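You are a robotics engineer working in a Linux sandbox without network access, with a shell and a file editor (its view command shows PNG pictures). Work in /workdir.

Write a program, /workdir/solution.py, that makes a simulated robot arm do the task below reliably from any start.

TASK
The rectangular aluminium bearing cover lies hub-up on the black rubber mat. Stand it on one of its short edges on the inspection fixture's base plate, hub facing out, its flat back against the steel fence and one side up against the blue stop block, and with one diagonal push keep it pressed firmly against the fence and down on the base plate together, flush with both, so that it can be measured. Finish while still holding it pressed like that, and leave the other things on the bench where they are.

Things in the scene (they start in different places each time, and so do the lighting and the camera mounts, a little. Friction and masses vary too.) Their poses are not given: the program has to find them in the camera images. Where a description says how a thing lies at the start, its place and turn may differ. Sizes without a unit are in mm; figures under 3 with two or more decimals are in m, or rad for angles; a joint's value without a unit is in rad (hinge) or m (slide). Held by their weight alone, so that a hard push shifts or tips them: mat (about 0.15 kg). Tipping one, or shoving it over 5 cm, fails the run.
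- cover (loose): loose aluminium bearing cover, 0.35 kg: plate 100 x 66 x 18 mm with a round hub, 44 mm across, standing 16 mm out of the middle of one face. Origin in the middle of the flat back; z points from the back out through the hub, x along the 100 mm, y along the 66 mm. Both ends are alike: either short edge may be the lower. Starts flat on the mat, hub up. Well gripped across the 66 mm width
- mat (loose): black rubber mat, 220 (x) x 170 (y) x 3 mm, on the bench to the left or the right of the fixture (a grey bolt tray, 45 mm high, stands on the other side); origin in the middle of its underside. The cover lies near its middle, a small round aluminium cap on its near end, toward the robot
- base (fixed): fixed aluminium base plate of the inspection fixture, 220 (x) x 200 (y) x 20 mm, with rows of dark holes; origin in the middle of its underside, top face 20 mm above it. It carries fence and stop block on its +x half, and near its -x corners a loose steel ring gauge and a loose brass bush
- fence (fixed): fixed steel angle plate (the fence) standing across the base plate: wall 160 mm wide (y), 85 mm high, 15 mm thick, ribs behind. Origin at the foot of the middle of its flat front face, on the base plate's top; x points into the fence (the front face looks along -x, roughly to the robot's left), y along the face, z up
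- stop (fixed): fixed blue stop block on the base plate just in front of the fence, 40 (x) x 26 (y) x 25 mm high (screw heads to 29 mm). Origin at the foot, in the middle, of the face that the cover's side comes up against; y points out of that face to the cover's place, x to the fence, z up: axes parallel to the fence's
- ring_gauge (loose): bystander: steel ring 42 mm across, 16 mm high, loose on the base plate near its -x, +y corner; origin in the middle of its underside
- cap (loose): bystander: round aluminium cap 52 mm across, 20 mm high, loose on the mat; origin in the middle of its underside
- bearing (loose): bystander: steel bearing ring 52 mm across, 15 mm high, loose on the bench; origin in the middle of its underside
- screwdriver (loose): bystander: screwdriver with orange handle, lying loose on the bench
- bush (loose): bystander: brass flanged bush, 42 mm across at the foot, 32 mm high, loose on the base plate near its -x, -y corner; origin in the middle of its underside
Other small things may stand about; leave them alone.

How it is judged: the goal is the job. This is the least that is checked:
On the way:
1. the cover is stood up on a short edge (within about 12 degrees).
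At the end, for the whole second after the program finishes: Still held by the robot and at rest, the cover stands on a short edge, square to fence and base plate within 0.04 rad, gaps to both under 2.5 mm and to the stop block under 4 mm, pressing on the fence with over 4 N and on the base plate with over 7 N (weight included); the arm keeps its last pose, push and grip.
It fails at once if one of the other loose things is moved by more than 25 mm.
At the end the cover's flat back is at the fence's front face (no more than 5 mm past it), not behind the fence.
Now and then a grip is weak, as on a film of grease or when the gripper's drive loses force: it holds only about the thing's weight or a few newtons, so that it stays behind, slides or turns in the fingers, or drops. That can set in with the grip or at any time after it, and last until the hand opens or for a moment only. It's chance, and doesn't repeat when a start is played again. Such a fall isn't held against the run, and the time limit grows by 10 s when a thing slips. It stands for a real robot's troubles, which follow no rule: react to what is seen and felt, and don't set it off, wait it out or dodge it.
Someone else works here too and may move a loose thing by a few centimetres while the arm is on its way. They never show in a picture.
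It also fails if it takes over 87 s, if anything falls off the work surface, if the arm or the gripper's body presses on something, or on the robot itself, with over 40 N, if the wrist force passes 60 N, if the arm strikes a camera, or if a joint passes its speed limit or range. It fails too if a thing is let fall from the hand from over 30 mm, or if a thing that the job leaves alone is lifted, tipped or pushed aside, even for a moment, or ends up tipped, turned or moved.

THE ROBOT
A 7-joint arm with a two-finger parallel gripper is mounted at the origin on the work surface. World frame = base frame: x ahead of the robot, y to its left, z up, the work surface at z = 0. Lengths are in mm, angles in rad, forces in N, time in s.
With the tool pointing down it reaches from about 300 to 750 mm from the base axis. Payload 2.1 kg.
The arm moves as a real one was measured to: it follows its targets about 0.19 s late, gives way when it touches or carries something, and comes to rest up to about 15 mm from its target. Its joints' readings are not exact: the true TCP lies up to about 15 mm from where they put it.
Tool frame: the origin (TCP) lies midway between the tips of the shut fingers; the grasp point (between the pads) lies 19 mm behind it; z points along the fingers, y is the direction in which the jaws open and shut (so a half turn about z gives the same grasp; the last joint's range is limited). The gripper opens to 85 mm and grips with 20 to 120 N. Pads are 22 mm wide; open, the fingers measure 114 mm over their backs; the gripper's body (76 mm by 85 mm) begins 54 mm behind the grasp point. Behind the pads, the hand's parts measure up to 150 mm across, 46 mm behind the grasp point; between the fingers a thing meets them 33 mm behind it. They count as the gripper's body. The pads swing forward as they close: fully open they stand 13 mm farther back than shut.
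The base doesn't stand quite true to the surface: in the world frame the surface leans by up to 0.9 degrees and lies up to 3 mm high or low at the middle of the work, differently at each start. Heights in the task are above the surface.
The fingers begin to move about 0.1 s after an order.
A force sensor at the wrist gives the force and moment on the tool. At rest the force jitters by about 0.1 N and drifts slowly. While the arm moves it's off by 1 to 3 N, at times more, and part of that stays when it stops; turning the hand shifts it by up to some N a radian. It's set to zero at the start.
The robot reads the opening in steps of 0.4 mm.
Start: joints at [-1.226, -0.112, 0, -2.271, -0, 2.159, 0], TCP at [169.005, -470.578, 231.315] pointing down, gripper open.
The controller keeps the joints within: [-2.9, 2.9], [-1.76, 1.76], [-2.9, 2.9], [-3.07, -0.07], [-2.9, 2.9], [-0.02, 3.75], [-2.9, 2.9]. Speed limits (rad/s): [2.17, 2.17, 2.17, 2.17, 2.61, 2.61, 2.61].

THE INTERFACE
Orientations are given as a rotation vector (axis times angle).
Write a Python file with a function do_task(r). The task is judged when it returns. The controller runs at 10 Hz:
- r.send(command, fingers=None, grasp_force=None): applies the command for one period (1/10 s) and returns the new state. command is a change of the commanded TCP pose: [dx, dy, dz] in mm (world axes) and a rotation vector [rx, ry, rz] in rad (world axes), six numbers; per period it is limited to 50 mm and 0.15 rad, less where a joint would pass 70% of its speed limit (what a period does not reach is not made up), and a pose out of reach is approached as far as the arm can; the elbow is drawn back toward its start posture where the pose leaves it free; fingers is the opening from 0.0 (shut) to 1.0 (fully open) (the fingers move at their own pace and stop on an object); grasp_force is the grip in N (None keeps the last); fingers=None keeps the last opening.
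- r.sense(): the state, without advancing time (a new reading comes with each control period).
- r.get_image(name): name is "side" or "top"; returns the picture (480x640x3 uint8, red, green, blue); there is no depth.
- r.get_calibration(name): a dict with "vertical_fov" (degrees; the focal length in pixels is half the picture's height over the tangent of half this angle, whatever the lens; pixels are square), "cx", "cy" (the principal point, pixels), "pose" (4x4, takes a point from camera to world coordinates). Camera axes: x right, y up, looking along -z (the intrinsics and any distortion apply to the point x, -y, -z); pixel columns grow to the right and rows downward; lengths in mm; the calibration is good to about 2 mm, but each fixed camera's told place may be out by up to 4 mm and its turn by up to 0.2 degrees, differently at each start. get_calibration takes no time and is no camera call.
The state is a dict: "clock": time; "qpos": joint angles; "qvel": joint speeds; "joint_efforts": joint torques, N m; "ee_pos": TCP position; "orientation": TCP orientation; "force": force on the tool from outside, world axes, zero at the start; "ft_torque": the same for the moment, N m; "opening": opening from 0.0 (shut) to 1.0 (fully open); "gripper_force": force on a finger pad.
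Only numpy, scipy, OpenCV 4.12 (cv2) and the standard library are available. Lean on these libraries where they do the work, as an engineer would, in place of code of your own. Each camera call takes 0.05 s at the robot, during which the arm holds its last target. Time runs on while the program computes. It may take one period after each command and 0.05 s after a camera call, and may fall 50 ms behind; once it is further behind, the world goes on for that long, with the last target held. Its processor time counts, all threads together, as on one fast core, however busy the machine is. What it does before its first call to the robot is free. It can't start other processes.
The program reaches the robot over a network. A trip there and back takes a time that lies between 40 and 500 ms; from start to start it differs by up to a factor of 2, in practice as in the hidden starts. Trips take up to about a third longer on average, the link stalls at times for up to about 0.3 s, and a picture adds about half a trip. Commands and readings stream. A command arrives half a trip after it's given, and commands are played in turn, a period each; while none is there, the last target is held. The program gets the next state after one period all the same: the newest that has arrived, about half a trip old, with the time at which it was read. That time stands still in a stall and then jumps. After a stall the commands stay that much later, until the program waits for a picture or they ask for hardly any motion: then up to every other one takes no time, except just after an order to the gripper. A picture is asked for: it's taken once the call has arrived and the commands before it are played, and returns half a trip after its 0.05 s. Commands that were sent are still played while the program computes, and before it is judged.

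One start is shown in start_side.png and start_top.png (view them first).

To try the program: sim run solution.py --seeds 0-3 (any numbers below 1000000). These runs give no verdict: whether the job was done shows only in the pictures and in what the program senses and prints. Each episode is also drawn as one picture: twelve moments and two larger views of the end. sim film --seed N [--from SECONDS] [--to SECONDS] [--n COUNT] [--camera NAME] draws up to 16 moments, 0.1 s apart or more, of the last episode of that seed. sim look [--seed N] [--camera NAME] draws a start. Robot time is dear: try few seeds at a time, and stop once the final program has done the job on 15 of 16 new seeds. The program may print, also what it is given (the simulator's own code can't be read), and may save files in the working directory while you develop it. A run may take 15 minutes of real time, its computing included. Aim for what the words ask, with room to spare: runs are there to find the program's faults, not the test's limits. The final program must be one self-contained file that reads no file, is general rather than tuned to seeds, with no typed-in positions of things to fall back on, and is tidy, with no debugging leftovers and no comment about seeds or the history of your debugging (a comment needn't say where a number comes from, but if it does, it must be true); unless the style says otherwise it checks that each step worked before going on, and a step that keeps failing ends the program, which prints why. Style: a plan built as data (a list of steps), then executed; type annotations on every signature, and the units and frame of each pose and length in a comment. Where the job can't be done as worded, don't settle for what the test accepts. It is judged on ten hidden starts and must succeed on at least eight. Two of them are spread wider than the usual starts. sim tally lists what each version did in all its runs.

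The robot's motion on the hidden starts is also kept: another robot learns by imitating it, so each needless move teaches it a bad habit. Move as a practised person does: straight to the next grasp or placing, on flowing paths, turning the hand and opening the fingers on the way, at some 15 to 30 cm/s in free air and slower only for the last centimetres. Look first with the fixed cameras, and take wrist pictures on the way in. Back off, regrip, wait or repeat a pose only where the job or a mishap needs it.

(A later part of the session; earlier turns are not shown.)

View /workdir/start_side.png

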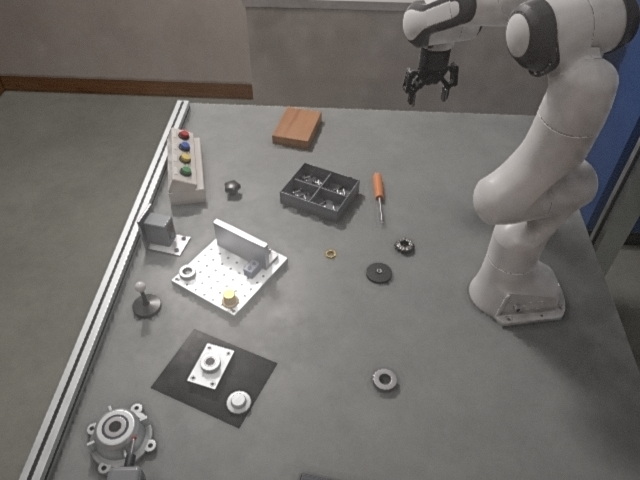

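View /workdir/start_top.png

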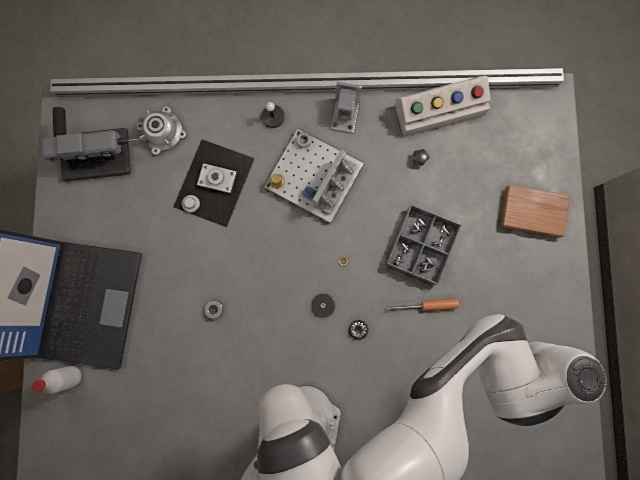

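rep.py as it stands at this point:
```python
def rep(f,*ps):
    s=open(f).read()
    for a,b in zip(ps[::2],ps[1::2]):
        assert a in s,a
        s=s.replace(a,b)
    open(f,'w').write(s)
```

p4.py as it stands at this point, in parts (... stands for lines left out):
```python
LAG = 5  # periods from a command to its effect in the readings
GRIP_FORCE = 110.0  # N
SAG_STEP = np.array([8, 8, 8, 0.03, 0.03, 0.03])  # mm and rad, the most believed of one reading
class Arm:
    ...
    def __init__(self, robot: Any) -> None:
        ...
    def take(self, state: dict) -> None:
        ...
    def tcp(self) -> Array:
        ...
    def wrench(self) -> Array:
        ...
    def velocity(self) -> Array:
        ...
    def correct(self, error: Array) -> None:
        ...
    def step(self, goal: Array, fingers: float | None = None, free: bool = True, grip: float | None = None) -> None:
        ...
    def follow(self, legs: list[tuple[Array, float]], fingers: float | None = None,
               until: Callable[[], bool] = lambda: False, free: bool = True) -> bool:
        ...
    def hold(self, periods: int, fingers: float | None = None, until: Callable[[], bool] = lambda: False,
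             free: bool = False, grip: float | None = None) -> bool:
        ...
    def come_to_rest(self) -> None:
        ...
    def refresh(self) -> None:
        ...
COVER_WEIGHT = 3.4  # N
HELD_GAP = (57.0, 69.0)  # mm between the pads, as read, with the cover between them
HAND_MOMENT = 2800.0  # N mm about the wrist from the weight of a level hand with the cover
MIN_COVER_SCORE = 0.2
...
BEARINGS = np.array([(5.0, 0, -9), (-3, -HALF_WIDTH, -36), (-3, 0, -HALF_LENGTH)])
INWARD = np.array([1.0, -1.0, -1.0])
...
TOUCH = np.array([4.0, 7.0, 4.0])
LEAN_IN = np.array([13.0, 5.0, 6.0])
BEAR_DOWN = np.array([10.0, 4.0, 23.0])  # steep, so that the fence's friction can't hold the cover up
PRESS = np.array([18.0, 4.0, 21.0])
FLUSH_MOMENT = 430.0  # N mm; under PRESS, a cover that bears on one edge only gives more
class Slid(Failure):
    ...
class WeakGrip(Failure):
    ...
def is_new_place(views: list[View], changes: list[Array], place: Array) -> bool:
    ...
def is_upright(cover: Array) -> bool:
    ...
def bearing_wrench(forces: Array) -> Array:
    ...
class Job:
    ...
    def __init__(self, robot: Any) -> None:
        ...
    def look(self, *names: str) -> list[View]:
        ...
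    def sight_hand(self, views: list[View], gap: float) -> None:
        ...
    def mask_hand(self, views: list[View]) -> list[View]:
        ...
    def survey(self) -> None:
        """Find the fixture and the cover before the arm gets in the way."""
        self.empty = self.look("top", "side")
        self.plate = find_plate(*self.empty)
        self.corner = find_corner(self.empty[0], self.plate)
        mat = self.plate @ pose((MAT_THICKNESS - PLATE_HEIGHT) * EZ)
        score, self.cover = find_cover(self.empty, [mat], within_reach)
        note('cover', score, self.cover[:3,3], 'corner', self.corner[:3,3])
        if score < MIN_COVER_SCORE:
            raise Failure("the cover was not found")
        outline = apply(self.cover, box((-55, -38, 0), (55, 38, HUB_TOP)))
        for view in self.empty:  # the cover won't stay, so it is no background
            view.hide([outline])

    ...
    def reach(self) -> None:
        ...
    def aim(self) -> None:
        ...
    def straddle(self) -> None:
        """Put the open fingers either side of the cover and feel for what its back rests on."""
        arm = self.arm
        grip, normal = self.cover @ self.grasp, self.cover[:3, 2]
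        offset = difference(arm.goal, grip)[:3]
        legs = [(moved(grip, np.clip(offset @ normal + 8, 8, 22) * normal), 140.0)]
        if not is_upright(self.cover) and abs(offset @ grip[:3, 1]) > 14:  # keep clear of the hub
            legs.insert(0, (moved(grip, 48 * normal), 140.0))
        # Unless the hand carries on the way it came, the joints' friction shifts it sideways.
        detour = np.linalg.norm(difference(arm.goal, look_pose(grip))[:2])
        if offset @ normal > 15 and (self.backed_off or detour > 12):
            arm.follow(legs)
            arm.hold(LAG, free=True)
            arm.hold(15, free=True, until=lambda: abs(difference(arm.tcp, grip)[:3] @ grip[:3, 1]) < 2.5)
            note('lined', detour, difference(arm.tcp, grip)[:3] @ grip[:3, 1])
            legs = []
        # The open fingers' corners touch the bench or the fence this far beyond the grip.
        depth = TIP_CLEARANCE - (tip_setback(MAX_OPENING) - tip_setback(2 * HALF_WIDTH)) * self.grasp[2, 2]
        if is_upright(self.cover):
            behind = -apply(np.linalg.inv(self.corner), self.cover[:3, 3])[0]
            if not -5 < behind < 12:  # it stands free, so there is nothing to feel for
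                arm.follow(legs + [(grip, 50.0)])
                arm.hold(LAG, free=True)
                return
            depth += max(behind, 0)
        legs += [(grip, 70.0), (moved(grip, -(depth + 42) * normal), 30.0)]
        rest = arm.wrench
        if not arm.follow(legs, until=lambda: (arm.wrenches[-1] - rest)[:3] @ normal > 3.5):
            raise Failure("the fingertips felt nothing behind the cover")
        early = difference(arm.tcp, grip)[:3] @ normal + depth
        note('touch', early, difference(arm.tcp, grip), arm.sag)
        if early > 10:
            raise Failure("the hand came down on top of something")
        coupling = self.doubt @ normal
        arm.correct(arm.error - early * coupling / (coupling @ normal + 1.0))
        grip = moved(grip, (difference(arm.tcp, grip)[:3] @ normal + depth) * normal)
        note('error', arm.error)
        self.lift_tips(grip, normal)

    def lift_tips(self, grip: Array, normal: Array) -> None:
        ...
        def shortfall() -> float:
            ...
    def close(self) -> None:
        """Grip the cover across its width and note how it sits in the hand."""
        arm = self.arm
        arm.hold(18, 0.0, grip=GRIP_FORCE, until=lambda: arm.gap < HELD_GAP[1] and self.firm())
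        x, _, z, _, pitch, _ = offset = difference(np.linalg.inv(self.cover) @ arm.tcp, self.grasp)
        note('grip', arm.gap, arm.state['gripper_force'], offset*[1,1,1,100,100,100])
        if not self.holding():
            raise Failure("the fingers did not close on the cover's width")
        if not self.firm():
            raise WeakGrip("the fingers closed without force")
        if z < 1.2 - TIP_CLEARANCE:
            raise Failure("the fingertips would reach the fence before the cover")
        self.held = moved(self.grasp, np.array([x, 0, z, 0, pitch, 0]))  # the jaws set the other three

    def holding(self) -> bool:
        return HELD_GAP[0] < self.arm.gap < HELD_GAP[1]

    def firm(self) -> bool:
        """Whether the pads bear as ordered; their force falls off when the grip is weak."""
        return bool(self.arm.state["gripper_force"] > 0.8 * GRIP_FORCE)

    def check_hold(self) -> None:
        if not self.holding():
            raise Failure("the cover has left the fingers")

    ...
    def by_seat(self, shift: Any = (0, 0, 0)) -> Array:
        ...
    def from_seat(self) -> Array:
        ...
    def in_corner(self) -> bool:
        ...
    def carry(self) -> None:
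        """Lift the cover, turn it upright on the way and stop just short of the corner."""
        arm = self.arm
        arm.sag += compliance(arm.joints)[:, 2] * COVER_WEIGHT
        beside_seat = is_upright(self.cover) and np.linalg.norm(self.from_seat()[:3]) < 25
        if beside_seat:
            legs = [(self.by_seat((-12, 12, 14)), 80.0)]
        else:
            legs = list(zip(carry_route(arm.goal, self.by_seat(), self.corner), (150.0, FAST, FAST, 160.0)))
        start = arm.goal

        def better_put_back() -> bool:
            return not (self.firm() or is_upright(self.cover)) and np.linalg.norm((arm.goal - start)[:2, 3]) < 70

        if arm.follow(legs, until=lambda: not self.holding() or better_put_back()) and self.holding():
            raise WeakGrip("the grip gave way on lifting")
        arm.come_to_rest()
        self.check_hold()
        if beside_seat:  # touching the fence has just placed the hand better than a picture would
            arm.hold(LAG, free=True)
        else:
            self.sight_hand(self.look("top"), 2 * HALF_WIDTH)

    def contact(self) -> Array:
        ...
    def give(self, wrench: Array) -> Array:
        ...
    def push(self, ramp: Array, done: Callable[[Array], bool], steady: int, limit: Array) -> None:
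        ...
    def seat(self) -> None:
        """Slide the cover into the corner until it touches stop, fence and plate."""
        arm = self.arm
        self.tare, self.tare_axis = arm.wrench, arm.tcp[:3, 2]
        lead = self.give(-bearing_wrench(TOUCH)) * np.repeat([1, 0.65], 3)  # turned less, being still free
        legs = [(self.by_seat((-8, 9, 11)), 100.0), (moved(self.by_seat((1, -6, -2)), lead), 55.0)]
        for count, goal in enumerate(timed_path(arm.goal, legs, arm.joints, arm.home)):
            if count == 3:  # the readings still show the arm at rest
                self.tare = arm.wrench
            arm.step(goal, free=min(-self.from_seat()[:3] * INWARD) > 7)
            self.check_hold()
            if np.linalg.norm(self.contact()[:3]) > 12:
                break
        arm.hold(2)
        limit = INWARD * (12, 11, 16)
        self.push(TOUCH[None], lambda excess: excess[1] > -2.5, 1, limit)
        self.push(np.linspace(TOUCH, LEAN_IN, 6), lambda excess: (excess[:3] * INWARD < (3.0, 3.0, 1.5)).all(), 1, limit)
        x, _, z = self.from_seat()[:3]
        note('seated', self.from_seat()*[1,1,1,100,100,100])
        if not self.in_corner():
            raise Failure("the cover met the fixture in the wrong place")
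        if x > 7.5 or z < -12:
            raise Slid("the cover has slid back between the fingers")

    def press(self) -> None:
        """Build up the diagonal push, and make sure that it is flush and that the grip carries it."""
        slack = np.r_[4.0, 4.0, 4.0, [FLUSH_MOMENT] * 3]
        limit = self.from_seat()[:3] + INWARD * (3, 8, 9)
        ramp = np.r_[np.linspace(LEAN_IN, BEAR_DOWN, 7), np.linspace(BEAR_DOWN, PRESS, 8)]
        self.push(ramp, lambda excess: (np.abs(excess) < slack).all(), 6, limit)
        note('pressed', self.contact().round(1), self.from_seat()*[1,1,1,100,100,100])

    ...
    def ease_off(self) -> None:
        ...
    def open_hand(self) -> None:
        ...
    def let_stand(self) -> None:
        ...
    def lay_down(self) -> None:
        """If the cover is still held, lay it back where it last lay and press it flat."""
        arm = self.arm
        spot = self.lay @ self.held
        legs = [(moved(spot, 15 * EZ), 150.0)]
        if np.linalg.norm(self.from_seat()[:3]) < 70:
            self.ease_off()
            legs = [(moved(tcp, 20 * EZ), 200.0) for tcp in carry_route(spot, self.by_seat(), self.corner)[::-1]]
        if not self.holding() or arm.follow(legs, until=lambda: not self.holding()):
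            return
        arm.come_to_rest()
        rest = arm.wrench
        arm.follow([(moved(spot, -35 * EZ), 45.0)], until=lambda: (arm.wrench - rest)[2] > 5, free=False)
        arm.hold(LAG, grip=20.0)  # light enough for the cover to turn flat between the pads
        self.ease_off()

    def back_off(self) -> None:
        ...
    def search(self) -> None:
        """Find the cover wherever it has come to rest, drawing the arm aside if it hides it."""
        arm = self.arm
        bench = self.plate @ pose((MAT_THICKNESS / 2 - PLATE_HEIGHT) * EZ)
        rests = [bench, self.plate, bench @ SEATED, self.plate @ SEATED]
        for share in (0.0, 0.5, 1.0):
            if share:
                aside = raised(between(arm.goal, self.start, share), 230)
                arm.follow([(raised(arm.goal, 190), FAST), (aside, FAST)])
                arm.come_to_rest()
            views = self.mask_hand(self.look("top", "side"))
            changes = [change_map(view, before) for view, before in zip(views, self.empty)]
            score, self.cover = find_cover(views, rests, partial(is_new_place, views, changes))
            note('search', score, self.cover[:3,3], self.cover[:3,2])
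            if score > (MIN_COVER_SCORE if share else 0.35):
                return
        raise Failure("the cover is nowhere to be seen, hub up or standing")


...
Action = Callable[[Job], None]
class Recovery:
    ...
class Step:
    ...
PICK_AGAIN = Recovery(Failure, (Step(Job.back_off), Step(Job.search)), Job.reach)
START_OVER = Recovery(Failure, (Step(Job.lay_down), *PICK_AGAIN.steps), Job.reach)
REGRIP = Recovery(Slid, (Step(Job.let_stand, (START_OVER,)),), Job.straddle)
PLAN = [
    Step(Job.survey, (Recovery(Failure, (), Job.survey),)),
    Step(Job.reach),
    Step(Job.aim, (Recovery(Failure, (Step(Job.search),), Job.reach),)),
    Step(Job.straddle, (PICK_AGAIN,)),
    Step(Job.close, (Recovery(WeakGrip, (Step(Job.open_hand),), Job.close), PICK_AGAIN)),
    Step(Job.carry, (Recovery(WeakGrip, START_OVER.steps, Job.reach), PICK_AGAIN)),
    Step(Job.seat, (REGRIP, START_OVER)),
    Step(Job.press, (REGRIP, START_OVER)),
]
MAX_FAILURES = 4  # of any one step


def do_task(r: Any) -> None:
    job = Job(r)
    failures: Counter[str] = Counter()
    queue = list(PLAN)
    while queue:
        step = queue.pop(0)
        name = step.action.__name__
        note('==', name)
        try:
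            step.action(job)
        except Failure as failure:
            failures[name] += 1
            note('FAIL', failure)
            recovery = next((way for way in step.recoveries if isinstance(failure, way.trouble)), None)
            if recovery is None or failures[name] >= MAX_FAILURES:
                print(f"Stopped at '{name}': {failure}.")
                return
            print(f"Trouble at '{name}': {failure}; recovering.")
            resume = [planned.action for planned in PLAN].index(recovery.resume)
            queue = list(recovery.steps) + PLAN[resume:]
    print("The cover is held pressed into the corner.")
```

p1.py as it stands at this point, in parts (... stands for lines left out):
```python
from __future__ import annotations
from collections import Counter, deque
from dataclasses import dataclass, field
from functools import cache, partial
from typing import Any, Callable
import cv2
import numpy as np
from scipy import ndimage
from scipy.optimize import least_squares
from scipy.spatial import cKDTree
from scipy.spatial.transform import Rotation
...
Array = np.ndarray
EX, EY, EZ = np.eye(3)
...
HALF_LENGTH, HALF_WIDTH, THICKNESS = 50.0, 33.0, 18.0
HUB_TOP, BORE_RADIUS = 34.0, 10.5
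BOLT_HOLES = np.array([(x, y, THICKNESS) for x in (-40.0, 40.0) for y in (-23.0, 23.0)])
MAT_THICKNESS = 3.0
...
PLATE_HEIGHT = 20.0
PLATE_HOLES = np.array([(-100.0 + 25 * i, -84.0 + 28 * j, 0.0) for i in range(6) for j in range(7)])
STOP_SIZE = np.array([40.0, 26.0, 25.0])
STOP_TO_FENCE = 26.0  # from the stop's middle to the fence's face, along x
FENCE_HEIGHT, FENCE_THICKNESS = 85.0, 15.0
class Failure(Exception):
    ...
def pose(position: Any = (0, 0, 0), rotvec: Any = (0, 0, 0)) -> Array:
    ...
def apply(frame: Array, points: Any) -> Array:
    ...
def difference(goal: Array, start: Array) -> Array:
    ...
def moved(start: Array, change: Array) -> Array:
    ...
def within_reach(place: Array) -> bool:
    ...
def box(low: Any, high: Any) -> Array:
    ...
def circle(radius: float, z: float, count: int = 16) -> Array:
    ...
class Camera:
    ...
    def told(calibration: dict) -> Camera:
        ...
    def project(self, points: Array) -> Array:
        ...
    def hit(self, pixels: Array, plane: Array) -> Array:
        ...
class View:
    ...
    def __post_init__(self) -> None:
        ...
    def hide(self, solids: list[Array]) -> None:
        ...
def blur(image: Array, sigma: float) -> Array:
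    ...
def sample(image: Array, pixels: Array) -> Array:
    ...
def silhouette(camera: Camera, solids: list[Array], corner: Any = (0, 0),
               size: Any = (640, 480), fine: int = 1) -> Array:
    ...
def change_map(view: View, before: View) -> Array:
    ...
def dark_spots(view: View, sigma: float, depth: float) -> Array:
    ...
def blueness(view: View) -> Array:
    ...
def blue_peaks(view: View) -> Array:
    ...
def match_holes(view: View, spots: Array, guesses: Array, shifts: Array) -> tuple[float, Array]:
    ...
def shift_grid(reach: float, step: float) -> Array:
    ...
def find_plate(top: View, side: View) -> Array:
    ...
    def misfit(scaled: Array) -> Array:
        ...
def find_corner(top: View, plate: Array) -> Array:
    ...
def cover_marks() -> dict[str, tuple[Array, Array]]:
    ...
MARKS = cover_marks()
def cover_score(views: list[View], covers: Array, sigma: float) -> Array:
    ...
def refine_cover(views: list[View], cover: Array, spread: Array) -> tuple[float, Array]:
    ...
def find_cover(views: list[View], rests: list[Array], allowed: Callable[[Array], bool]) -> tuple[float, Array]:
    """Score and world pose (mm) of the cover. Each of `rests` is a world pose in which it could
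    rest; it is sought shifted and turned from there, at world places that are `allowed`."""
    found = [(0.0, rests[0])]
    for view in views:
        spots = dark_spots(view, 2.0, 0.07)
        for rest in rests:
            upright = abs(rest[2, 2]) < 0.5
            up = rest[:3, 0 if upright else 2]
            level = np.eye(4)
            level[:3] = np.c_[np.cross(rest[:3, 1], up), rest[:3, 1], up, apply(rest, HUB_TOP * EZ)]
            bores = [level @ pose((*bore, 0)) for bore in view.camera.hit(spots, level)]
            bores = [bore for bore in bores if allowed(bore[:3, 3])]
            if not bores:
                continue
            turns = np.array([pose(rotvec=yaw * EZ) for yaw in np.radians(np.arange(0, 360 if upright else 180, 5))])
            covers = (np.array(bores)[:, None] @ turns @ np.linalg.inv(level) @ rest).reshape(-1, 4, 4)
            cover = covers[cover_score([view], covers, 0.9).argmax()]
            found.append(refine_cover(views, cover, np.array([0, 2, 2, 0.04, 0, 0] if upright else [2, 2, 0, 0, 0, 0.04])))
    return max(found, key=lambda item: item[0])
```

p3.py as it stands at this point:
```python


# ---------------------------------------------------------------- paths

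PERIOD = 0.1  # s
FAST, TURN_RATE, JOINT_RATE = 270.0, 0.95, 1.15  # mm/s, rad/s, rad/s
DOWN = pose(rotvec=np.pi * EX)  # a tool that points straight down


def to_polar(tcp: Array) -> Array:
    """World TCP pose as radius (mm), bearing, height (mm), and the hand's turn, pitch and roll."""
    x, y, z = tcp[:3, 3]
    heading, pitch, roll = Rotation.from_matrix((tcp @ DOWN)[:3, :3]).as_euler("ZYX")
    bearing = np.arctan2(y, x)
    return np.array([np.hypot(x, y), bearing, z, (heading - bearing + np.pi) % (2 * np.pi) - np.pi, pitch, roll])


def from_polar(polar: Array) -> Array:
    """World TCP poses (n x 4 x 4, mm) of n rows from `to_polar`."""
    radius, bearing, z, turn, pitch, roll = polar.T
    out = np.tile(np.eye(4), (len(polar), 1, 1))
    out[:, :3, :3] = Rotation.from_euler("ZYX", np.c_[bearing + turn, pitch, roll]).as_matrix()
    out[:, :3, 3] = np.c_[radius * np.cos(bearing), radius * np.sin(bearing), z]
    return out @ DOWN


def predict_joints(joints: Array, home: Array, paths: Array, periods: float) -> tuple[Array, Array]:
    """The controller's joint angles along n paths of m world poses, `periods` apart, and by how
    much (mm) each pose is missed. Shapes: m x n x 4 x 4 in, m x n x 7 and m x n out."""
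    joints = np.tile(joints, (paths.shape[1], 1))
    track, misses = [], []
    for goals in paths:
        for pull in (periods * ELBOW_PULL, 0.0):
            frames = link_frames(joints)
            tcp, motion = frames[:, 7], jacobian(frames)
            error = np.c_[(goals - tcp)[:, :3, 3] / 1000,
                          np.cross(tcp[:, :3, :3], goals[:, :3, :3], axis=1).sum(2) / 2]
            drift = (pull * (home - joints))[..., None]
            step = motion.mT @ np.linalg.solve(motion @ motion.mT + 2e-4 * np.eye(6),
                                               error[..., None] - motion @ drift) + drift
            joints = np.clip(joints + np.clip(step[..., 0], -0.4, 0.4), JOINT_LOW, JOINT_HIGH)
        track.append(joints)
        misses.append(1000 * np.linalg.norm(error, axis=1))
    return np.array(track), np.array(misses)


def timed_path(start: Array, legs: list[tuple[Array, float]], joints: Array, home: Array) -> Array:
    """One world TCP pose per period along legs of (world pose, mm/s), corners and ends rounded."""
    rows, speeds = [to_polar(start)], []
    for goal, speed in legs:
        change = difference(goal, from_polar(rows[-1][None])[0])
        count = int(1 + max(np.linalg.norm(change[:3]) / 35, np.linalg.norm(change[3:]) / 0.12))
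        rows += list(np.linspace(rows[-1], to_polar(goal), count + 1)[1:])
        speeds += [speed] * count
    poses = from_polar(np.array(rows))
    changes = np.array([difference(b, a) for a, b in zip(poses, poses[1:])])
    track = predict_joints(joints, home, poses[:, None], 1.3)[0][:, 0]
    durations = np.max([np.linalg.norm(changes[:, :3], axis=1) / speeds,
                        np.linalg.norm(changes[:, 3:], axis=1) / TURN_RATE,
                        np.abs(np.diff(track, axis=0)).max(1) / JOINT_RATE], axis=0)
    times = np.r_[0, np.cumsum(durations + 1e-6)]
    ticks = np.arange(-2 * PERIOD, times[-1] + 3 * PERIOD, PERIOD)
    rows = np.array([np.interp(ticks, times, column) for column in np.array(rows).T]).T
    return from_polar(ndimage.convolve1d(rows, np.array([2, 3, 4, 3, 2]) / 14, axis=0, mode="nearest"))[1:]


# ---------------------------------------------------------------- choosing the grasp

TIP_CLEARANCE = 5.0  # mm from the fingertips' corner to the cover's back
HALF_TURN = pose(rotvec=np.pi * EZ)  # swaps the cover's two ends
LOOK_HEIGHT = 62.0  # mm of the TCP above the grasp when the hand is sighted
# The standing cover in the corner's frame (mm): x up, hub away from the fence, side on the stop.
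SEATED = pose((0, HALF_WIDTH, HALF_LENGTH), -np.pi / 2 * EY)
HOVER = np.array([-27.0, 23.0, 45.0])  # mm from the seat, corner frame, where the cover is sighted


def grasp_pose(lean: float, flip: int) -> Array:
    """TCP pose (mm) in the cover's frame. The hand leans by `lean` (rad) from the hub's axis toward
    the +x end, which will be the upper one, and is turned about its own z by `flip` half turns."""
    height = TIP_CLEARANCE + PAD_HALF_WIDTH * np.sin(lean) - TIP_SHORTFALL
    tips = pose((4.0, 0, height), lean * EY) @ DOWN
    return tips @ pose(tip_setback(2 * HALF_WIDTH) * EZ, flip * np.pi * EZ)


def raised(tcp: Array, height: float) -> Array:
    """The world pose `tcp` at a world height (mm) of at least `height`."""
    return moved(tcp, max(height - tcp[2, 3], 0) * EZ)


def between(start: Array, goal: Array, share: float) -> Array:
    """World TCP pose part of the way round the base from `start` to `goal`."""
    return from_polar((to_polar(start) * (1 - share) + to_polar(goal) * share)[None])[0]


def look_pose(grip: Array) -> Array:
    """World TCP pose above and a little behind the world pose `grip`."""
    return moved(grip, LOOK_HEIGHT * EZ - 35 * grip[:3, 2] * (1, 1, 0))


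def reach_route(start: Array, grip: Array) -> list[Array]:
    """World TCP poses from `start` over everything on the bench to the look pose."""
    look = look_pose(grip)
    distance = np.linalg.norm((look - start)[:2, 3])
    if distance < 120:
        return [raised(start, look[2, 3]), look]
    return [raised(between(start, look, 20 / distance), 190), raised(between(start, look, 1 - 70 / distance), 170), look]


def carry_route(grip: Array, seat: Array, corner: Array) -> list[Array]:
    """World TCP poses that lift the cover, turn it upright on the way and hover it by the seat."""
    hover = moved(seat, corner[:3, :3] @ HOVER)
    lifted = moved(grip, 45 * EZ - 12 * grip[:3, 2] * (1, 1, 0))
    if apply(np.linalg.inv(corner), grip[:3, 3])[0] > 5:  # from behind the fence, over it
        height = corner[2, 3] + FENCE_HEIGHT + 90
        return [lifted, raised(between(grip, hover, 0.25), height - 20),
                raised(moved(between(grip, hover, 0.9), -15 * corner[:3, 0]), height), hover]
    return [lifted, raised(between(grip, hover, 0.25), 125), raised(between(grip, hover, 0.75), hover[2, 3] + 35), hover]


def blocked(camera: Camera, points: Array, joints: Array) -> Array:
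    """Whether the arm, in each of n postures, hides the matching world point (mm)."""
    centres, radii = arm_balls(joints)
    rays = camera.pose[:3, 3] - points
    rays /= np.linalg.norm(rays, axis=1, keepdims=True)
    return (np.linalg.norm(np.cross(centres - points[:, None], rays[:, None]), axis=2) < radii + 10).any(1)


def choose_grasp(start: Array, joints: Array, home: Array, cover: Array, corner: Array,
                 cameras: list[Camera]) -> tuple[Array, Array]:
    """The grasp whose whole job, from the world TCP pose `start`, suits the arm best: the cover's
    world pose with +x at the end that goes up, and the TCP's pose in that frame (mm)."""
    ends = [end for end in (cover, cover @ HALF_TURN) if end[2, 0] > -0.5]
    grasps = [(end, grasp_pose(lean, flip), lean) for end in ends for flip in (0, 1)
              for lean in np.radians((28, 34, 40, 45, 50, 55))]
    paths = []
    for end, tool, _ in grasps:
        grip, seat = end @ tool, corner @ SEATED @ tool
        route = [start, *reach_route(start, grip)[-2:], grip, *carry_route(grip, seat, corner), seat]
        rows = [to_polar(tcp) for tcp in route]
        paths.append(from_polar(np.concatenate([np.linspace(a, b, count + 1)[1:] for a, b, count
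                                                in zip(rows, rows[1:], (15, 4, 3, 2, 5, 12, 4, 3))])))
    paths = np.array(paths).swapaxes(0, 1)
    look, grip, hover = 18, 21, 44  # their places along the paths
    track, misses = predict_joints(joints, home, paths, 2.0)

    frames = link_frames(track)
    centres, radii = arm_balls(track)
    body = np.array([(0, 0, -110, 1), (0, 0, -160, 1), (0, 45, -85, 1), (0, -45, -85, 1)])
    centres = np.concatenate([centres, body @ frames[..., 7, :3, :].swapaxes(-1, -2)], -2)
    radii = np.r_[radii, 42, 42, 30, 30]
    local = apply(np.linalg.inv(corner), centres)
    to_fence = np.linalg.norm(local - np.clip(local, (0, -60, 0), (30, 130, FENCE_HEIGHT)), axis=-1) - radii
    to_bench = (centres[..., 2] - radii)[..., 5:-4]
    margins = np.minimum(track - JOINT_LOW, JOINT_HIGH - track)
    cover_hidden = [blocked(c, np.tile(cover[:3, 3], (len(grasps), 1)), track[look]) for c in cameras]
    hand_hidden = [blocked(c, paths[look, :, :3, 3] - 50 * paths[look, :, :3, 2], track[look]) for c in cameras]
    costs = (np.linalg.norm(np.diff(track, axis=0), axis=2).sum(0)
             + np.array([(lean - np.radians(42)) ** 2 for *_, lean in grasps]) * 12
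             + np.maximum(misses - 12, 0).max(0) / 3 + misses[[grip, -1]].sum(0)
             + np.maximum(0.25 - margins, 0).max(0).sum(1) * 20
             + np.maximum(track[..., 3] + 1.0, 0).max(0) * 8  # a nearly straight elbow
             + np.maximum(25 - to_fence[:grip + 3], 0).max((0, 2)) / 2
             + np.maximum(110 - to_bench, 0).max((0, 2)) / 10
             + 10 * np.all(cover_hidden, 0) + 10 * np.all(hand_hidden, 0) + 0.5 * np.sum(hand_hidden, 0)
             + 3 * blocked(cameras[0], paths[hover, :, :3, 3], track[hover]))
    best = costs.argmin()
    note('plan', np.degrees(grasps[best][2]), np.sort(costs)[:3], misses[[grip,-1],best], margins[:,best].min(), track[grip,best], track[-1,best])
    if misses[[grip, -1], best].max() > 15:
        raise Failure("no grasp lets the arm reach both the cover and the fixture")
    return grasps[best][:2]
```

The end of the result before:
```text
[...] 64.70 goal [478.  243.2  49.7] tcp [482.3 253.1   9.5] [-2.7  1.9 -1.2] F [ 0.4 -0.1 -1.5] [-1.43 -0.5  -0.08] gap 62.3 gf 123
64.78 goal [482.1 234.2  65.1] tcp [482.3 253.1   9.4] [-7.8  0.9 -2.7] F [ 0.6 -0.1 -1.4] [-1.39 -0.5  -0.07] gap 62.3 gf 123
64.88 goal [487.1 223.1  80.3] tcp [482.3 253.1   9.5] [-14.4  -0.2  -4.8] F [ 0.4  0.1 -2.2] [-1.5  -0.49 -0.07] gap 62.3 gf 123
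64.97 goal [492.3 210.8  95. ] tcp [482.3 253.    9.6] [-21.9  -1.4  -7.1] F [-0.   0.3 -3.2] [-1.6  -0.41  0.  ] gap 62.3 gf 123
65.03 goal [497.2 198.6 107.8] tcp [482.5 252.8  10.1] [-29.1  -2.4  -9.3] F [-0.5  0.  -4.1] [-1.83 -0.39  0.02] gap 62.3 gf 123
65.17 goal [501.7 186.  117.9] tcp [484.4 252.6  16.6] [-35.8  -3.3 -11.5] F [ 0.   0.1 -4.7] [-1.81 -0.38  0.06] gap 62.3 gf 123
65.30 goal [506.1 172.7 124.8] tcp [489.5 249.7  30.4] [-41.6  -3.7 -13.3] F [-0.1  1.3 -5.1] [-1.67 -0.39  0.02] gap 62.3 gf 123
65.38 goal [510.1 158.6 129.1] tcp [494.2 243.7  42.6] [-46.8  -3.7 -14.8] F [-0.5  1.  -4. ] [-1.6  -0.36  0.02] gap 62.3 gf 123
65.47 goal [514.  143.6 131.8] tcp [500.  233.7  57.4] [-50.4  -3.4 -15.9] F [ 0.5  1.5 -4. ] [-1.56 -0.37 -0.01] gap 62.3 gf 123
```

```bash
cd /workdir && python3 - <<'E'
from rep import rep
rep('p4.py',
'''    def firm(self) -> bool:
        """Whether the pads bear as ordered; their force falls off when the grip is weak."""
        return bool(self.arm.state["gripper_force"] > 0.8 * GRIP_FORCE)''',
'''    def firm(self, share: float = 0.8) -> bool:
        """Whether the pads bear with this share of the ordered force; it falls off in a weak grip."""
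        return bool(self.arm.state["gripper_force"] > share * GRIP_FORCE)''',
"""            return not (self.firm() or is_upright(self.cover)) and np.linalg.norm((arm.goal - start)[:2, 3]) < 70""",
"""            near = np.linalg.norm((arm.goal - start)[:2, 3]) < 70
            return near and not (self.firm(0.65) or is_upright(self.cover))""",
"""        start = arm.goal

""","""        start = arm.goal  # world pose, mm

""",
"""    print("The cover is held pressed into the corner.")
""","""    force, moment = job.contact().reshape(2, 3)
    fence, stop, plate = -INWARD * force
    print(f"Holding the cover in the corner. Push toward the fence {fence:.0f} N, the stop {stop:.0f} N, "
          f"the plate {plate:.0f} N; moment {np.abs(moment - bearing_wrench(PRESS)[3:]).max():.0f} N mm off flush; "
          f"hand {np.linalg.norm(job.from_seat()[:3]):.0f} mm from where the cameras put the seat.")
""",
"""        x, _, z, _, pitch, _ = offset = difference(np.linalg.inv(self.cover) @ arm.tcp, self.grasp)
        note('grip', arm.gap, arm.state['gripper_force'], offset*[1,1,1,100,100,100])
""","""        x, _, z, _, pitch, _ = difference(np.linalg.inv(self.cover) @ arm.tcp, self.grasp)  # cover's axes
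        note('grip', arm.gap, arm.state['gripper_force'], x, z, pitch)
""",
'''def do_task(r: Any) -> None:
''','''def do_task(r: Any) -> None:
    """Work through PLAN, splicing in a recovery wherever a step fails."""
''')
E
cat > build.py <<'E'
import re
doc='''"""Stand the bearing cover in the inspection fixture's corner and hold it pressed there.

The fixed cameras locate the fixture, the cover and the hand itself. The hand grips the cover across
its width, leaning toward the end that will be on top, so that after a quarter turn it points
diagonally down at the fence. The wrist sensor then guides the cover flush against stop, fence and
base plate. The steps and their recoveries are listed in PLAN, at the end of the file.

Units are mm, rad, N and s. A pose is a 4x4 matrix, in the world (robot base) frame unless its
comment names another.
"""
'''
s=doc+''.join(open(f'p{i}.py').read() for i in (1,2,3,4))
s=''.join(l for l in s.splitlines(True) if not re.search(r'\b(note|trace|snap)\(',l))
open('solution.py','w').write(s)
E
python3 build.py; awk 'length>120{print FILENAME": "FNR": "length}' solution.py; wc -l solution.py; python3 -m pyflakes solution.py 2>&1 | head
python3 - <<'E'
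import ast,re
s=open('/workdir/solution.py').read();t=ast.parse(s)
for n in ast.walk(t):
    if isinstance(n,ast.FunctionDef):
        if n.returns is None or any(a.annotation is None and a.arg!='self' for a in n.args.args): print('unannotated',n.name)
import collections
c=collections.Counter(re.findall(r'\w+',s))
for n in ast.walk(t):
    if isinstance(n,(ast.FunctionDef,ast.ClassDef)) and c[n.name]<2: print('unused',n.name)
    if isinstance(n,ast.Name) and isinstance(n.ctx,ast.Store) and c[n.id]<2: print('unused',n.id)
    if isinstance(n,ast.alias) and c[n.asname or n.name]<2: print('unused',n.name)
E
grep -n -i -e seed -e debug solution.py
```

```text
solution.py: 356: 123
solution.py: 595: 121
solution.py: 606: 121
solution.py: 1054: 121
1191 solution.py
unused do_task
unused annotations
unused __post_init__
```

```bash
cd /workdir && python3 - <<'E'
from rep import rep
rep('p1.py',"""            found.append(refine_cover(views, cover, np.array([0, 2, 2, 0.04, 0, 0] if upright else [2, 2, 0, 0, 0, 0.04])))""",
"""            spread = np.array([0, 2, 2, 0.04, 0, 0] if upright else [2, 2, 0, 0, 0, 0.04])
            found.append(refine_cover(views, cover, spread))""")
rep('p3.py',"""    return [raised(between(start, look, 20 / distance), 190), raised(between(start, look, 1 - 70 / distance), 170), look]""",
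"""    return [raised(between(start, look, 20 / distance), 190),
            raised(between(start, look, 1 - 70 / distance), 170), look]""",
"""    return [lifted, raised(between(grip, hover, 0.25), 125), raised(between(grip, hover, 0.75), hover[2, 3] + 35), hover]""",
"""    return [lifted, raised(between(grip, hover, 0.25), 125),
            raised(between(grip, hover, 0.75), hover[2, 3] + 35), hover]""")
rep('p4.py',"""        self.push(np.linspace(TOUCH, LEAN_IN, 6), lambda excess: (excess[:3] * INWARD < (3.0, 3.0, 1.5)).all(), 1, limit)""",
"""        self.push(np.linspace(TOUCH, LEAN_IN, 6), lambda excess: (excess[:3] * INWARD < (3, 3, 1.5)).all(), 1, limit)""",
"""        grip, normal = self.cover @ self.grasp, self.cover[:3, 2]
""","""        grip, normal = self.cover @ self.grasp, self.cover[:3, 2]  # world frame, mm
""",
"""        spot = self.lay @ self.held
""","""        spot = self.lay @ self.held  # world TCP pose, mm
""",
"""        limit = INWARD * (12, 11, 16)
""","""        limit = INWARD * (12, 11, 16)  # mm from the seat, corner's axes
""",
"""        limit = self.from_seat()[:3] + INWARD * (3, 8, 9)
""","""        limit = self.from_seat()[:3] + INWARD * (3, 8, 9)  # mm from the seat, corner's axes
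""",
"""[FLUSH_MOMENT] * 3]
""","""[FLUSH_MOMENT] * 3]  # N and N mm
""",
"""        rests = [bench, self.plate, bench @ SEATED, self.plate @ SEATED]
""","""        rests = [bench, self.plate, bench @ SEATED, self.plate @ SEATED]  # world poses, mm: lying or standing
""",
"""        mat = self.plate @ pose((MAT_THICKNESS - PLATE_HEIGHT) * EZ)
""","""        mat = self.plate @ pose((MAT_THICKNESS - PLATE_HEIGHT) * EZ)  # world pose, mm, level with the mat's top
""")
E
python3 build.py; awk 'length>120{print FILENAME": "FNR": "length}' solution.py; sim run solution.py --seeds 100-103
```

```text
seed 100: ran (20.61 s, 0.38 s of it while the program computed)
  peaks (forces smoothed over 0.04 s; joint_speed as a share of its limit): {'wrist_N': 25.17, 'joint_speed': 0.42}
  printed:
    Holding the cover in the corner. Push toward the fence 17 N, the stop 3 N, the plate 21 N; moment 374 N mm off flush; hand 5 mm from where the cameras put the seat.
seed 101: ran (22.22 s, 0.4 s of it while the program computed)
  peaks (forces smoothed over 0.04 s; joint_speed as a share of its limit): {'wrist_N': 27.93, 'joint_speed': 0.45}
  printed:
    Holding the cover in the corner. Push toward the fence 19 N, the stop 3 N, the plate 22 N; moment 191 N mm off flush; hand 6 mm from where the cameras put the seat.
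seed 102: ran (22.47 s, 0.68 s of it while the program computed)
  peaks (forces smoothed over 0.04 s; joint_speed as a share of its limit): {'wrist_N': 27.97, 'joint_speed': 0.44}
  printed:
    Holding the cover in the corner. Push toward the fence 20 N, the stop 5 N, the plate 22 N; moment 333 N mm off flush; hand 8 mm from where the cameras put the seat.
seed 103: ran (21.32 s, 0.47 s of it while the program computed)
  peaks (forces smoothed over 0.04 s; joint_speed as a share of its limit): {'wrist_N': 23.88, 'joint_speed': 0.46}
  printed:
    Holding the cover in the corner. Push toward the fence 17 N, the stop 4 N, the plate 21 N; moment 277 N mm off flush; hand 3 mm from where the cameras put the seat.
seed 100 drawn, picture: /workdir/pics/film_98_100.png
seed 101 drawn, picture: /workdir/pics/film_98_101.png
seed 102 drawn, picture: /workdir/pics/film_98_102.png
seed 103 drawn, picture: /workdir/pics/film_98_103.png
4 run
```

```bash
cd /workdir && sim run solution.py --seeds 104-109 | grep -v printed:
```

View /workdir/pics/film_98_102.png

```text
seed 104: ran (22.12 s, 0.45 s of it while the program computed)
  peaks (forces smoothed over 0.04 s; joint_speed as a share of its limit): {'wrist_N': 27.04, 'joint_speed': 0.45}
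    Holding the cover in the corner. Push toward the fence 18 N, the stop 5 N, the plate 22 N; moment 278 N mm off flush; hand 4 mm from where the cameras put the seat.
seed 105: ran (18.87 s, 0.43 s of it while the program computed)
  peaks (forces smoothed over 0.04 s; joint_speed as a share of its limit): {'wrist_N': 25.48, 'joint_speed': 0.44}
    Holding the cover in the corner. Push toward the fence 18 N, the stop 5 N, the plate 21 N; moment 415 N mm off flush; hand 4 mm from where the cameras put the seat.
seed 106: ran (22.31 s, 0.42 s of it while the program computed)
  peaks (forces smoothed over 0.04 s; joint_speed as a share of its limit): {'wrist_N': 27.01, 'joint_speed': 0.44}
    Holding the cover in the corner. Push toward the fence 19 N, the stop 6 N, the plate 19 N; moment 274 N mm off flush; hand 8 mm from where the cameras put the seat.
seed 107: ran (23.28 s, 0.47 s of it while the program computed)
  peaks (forces smoothed over 0.04 s; joint_speed as a share of its limit): {'wrist_N': 26.37, 'joint_speed': 0.44}
    Holding the cover in the corner. Push toward the fence 18 N, the stop 6 N, the plate 20 N; moment 320 N mm off flush; hand 2 mm from where the cameras put the seat.
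seed 108: ran (20.41 s, 0.48 s of it while the program computed)
  peaks (forces smoothed over 0.04 s; joint_speed as a share of its limit): {'wrist_N': 27.39, 'joint_speed': 0.44}
    Holding the cover in the corner. Push toward the fence 19 N, the stop 5 N, the plate 22 N; moment 107 N mm off flush; hand 1 mm from where the cameras put the seat.
seed 109: ran (24.86 s, 0.52 s of it while the program computed)
  peaks (forces smoothed over 0.04 s; joint_speed as a share of its limit): {'wrist_N': 27.47, 'joint_speed': 0.44}
    Holding the cover in the corner. Push toward the fence 19 N, the stop 2 N, the plate 21 N; moment 58 N mm off flush; hand 5 mm from where the cameras put the seat.
seed 104 drawn, picture: /workdir/pics/film_104_104.png
seed 105 drawn, picture: /workdir/pics/film_104_105.png
seed 106 drawn, picture: /workdir/pics/film_104_106.png
seed 107 drawn, picture: /workdir/pics/film_104_107.png
seed 108 drawn, picture: /workdir/pics/film_104_108.png
seed 109 drawn, picture: /workdir/pics/film_104_109.png
6 run
```

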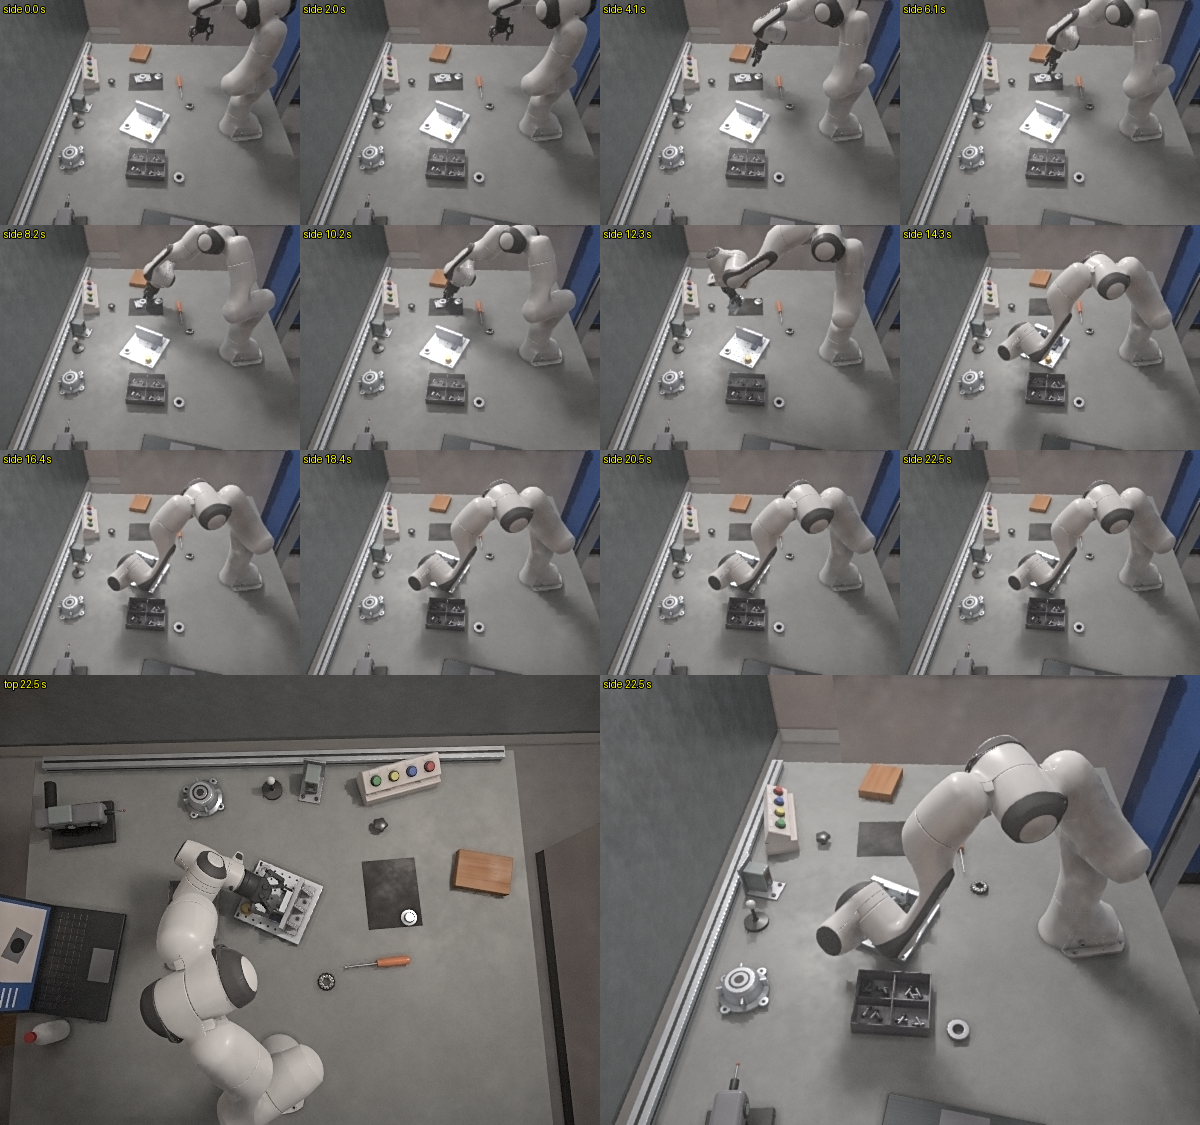

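```bash
cd /workdir && sim run solution.py --seeds 110-115 | grep -v printed: ; sim tally | tail -25
python3 - <<'E'
import cv2,glob,numpy as np
ims=[]
for s in range(100,116):
    im=cv2.imread(sorted(glob.glob(f'/workdir/pics/film_*_{s}.png'))[-1])[675:,:600]
    c=cv2.resize(im[125:325,170:410],(400,333),interpolation=cv2.INTER_CUBIC);cv2.putText(c,str(s),(5,20),0,.7,(0,255,255),2);ims.append(c)
cv2.imwrite('/workdir/z.png',np.vstack([np.hstack(ims[i:i+4]) for i in range(0,16,4)]))
E
```

View /workdir/z.png

```text
seed 110: ran (23.37 s, 0.47 s of it while the program computed)
  peaks (forces smoothed over 0.04 s; joint_speed as a share of its limit): {'wrist_N': 27.1, 'joint_speed': 0.38}
    Holding the cover in the corner. Push toward the fence 19 N, the stop 3 N, the plate 21 N; moment 194 N mm off flush; hand 3 mm from where the cameras put the seat.
seed 111: ran (22.16 s, 0.58 s of it while the program computed)
  peaks (forces smoothed over 0.04 s; joint_speed as a share of its limit): {'wrist_N': 26.05, 'joint_speed': 0.38}
    Holding the cover in the corner. Push toward the fence 18 N, the stop 7 N, the plate 17 N; moment 94 N mm off flush; hand 2 mm from where the cameras put the seat.
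seed 112: ran (22.78 s, 0.43 s of it while the program computed)
  peaks (forces smoothed over 0.04 s; joint_speed as a share of its limit): {'wrist_N': 25.73, 'joint_speed': 0.45}
    Holding the cover in the corner. Push toward the fence 18 N, the stop 2 N, the plate 22 N; moment 348 N mm off flush; hand 5 mm from where the cameras put the seat.
seed 113: ran (23.24 s, 0.42 s of it while the program computed)
  peaks (forces smoothed over 0.04 s; joint_speed as a share of its limit): {'wrist_N': 27.94, 'joint_speed': 0.48}
    Holding the cover in the corner. Push toward the fence 19 N, the stop 5 N, the plate 22 N; moment 181 N mm off flush; hand 6 mm from where the cameras put the seat.
seed 114: ran (26.63 s, 0.42 s of it while the program computed)
  peaks (forces smoothed over 0.04 s; joint_speed as a share of its limit): {'wrist_N': 26.6, 'joint_speed': 0.46}
    Holding the cover in the corner. Push toward the fence 18 N, the stop 3 N, the plate 21 N; moment 374 N mm off flush; hand 4 mm from where the cameras put the seat.
seed 115: ran (29.53 s, 0.64 s of it while the program computed)
  peaks (forces smoothed over 0.04 s; joint_speed as a share of its limit): {'wrist_N': 25.92, 'joint_speed': 0.43}
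    Trouble at 'carry': the grip gave way on lifting; recovering.
    Holding the cover in the corner. Push toward the fence 18 N, the stop 7 N, the plate 19 N; moment 374 N mm off flush; hand 2 mm from where the cameras put the seat.
seed 110 drawn, picture: /workdir/pics/film_110_110.png
seed 111 drawn, picture: /workdir/pics/film_110_111.png
seed 112 drawn, picture: /workdir/pics/film_110_112.png
seed 113 drawn, picture: /workdir/pics/film_110_113.png
seed 114 drawn, picture: /workdir/pics/film_110_114.png
seed 115 drawn, picture: /workdir/pics/film_110_115.png
6 run
versions 1-7: 66 runs
version 8, lib.py: 2 runs, on seeds 5-6; peak wrist force 28 N, highest fall 0 mm, largest shift of a thing to be left alone 0 mm
version 9, lib.py: 8 runs, on seeds 7-14; peak wrist force 26 N, highest fall 0 mm, largest shift of a thing to be left alone 0 mm
version 10, lib.py: 8 runs, on seeds 12-19; peak wrist force 26 N, highest fall 0 mm, largest shift of a thing to be left alone 0 mm
version 11, lib.py: 1 runs, on seeds 16; peak wrist force 26 N, highest fall 0 mm, largest shift of a thing to be left alone 0 mm
version 12, lib.py: 1 runs, on seeds 17; peak wrist force 27 N, highest fall 0 mm, largest shift of a thing to be left alone 0 mm
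version 13, lib.py: 1 runs, on seeds 14; peak wrist force 25 N, highest fall 11 mm, largest shift of a thing to be left alone 0 mm
version 14, lib.py: 1 runs, on seeds 19; peak wrist force 27 N, highest fall 0 mm, largest shift of a thing to be left alone 0 mm
version 15, lib.py: 2 runs, on seeds 20-21; peak wrist force 26 N, highest fall 0 mm, largest shift of a thing to be left alone 0 mm
version 16, lib.py: 1 runs, on seeds 21; peak wrist force 27 N, highest fall 0 mm, largest shift of a thing to be left alone 0 mm
version 17, lib.py: 1 runs, on seeds 22; peak wrist force 25 N, highest fall 8 mm, largest shift of a thing to be left alone 0 mm
version 18, lib.py: 2 runs, on seeds 22-23; peak wrist force 28 N, highest fall 0 mm, largest shift of a thing to be left alone 0 mm
version 19, solution.py as it stands: 16 runs, on seeds 100-115; peak wrist force 28 N, highest fall 2 mm, largest shift of a thing to be left alone 0 mm
```

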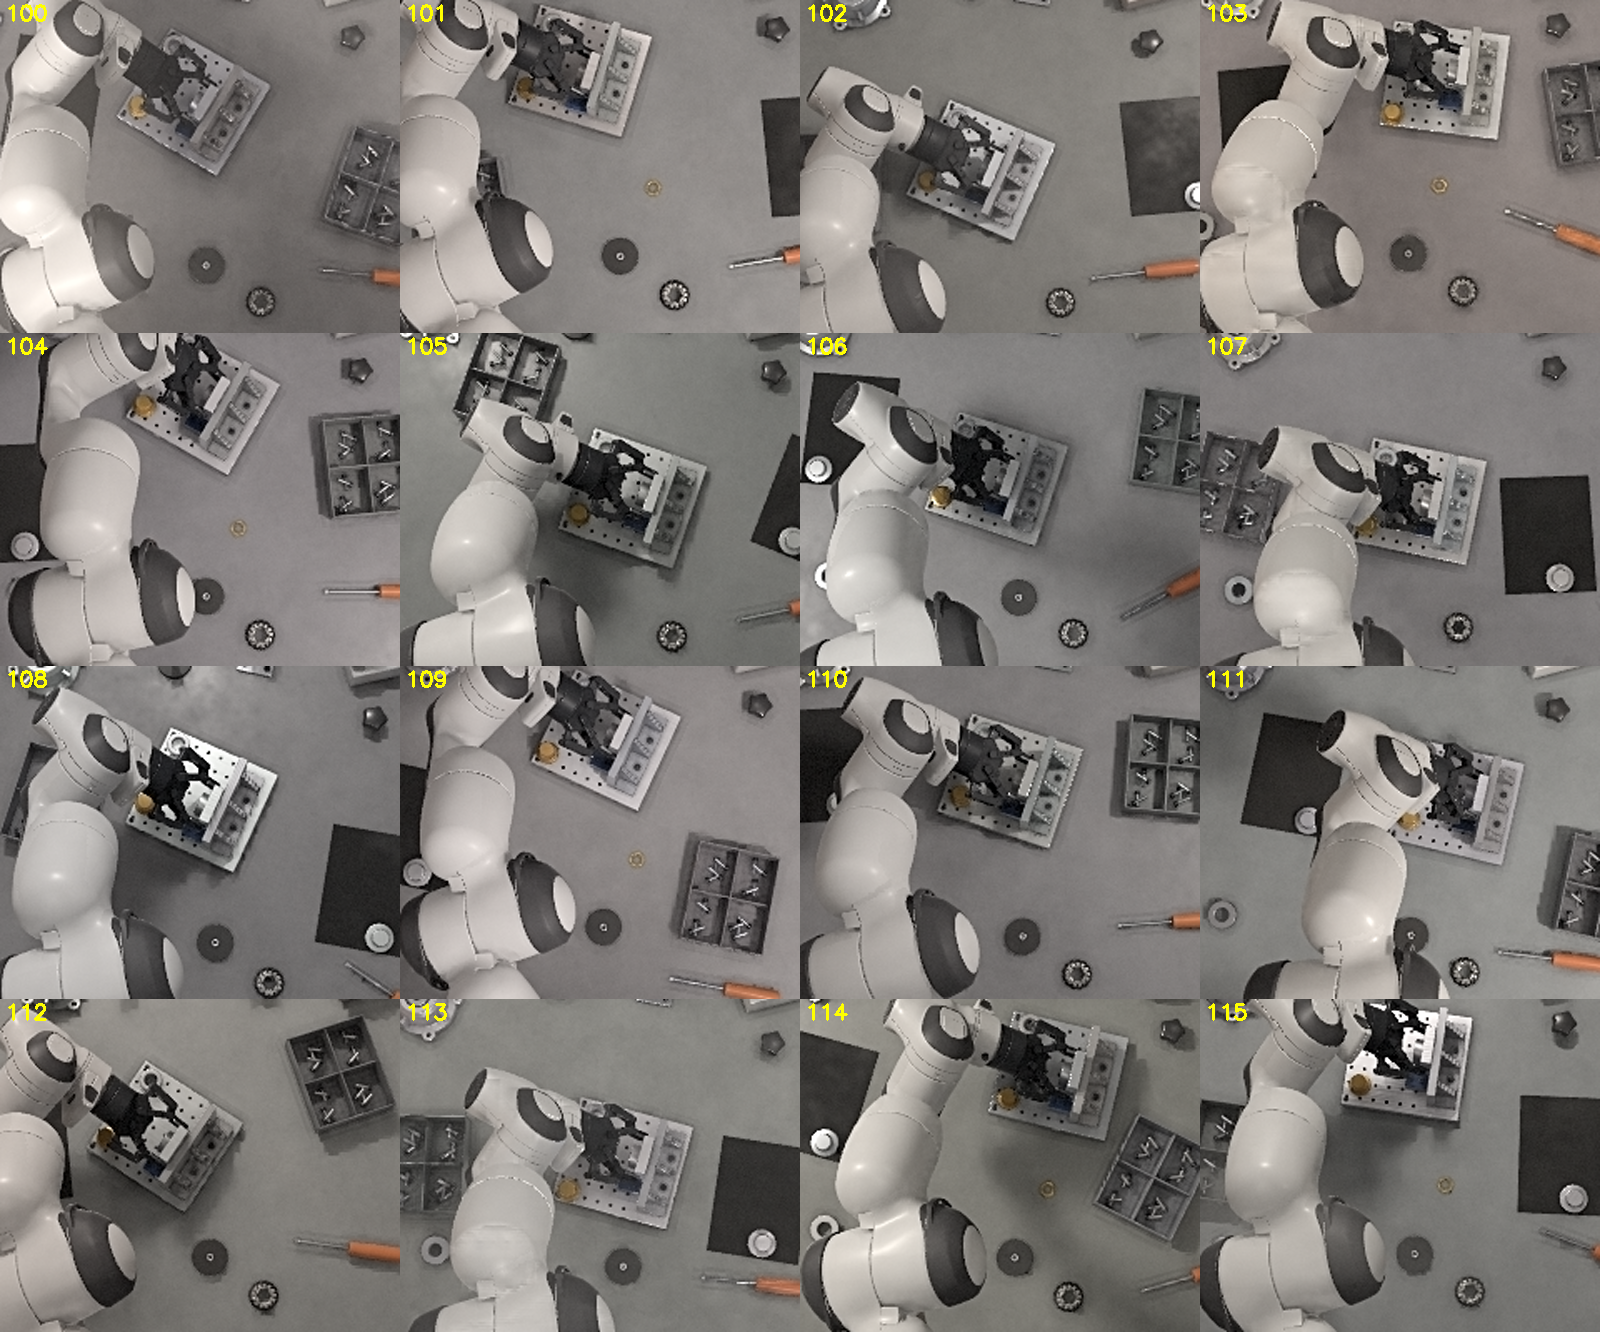

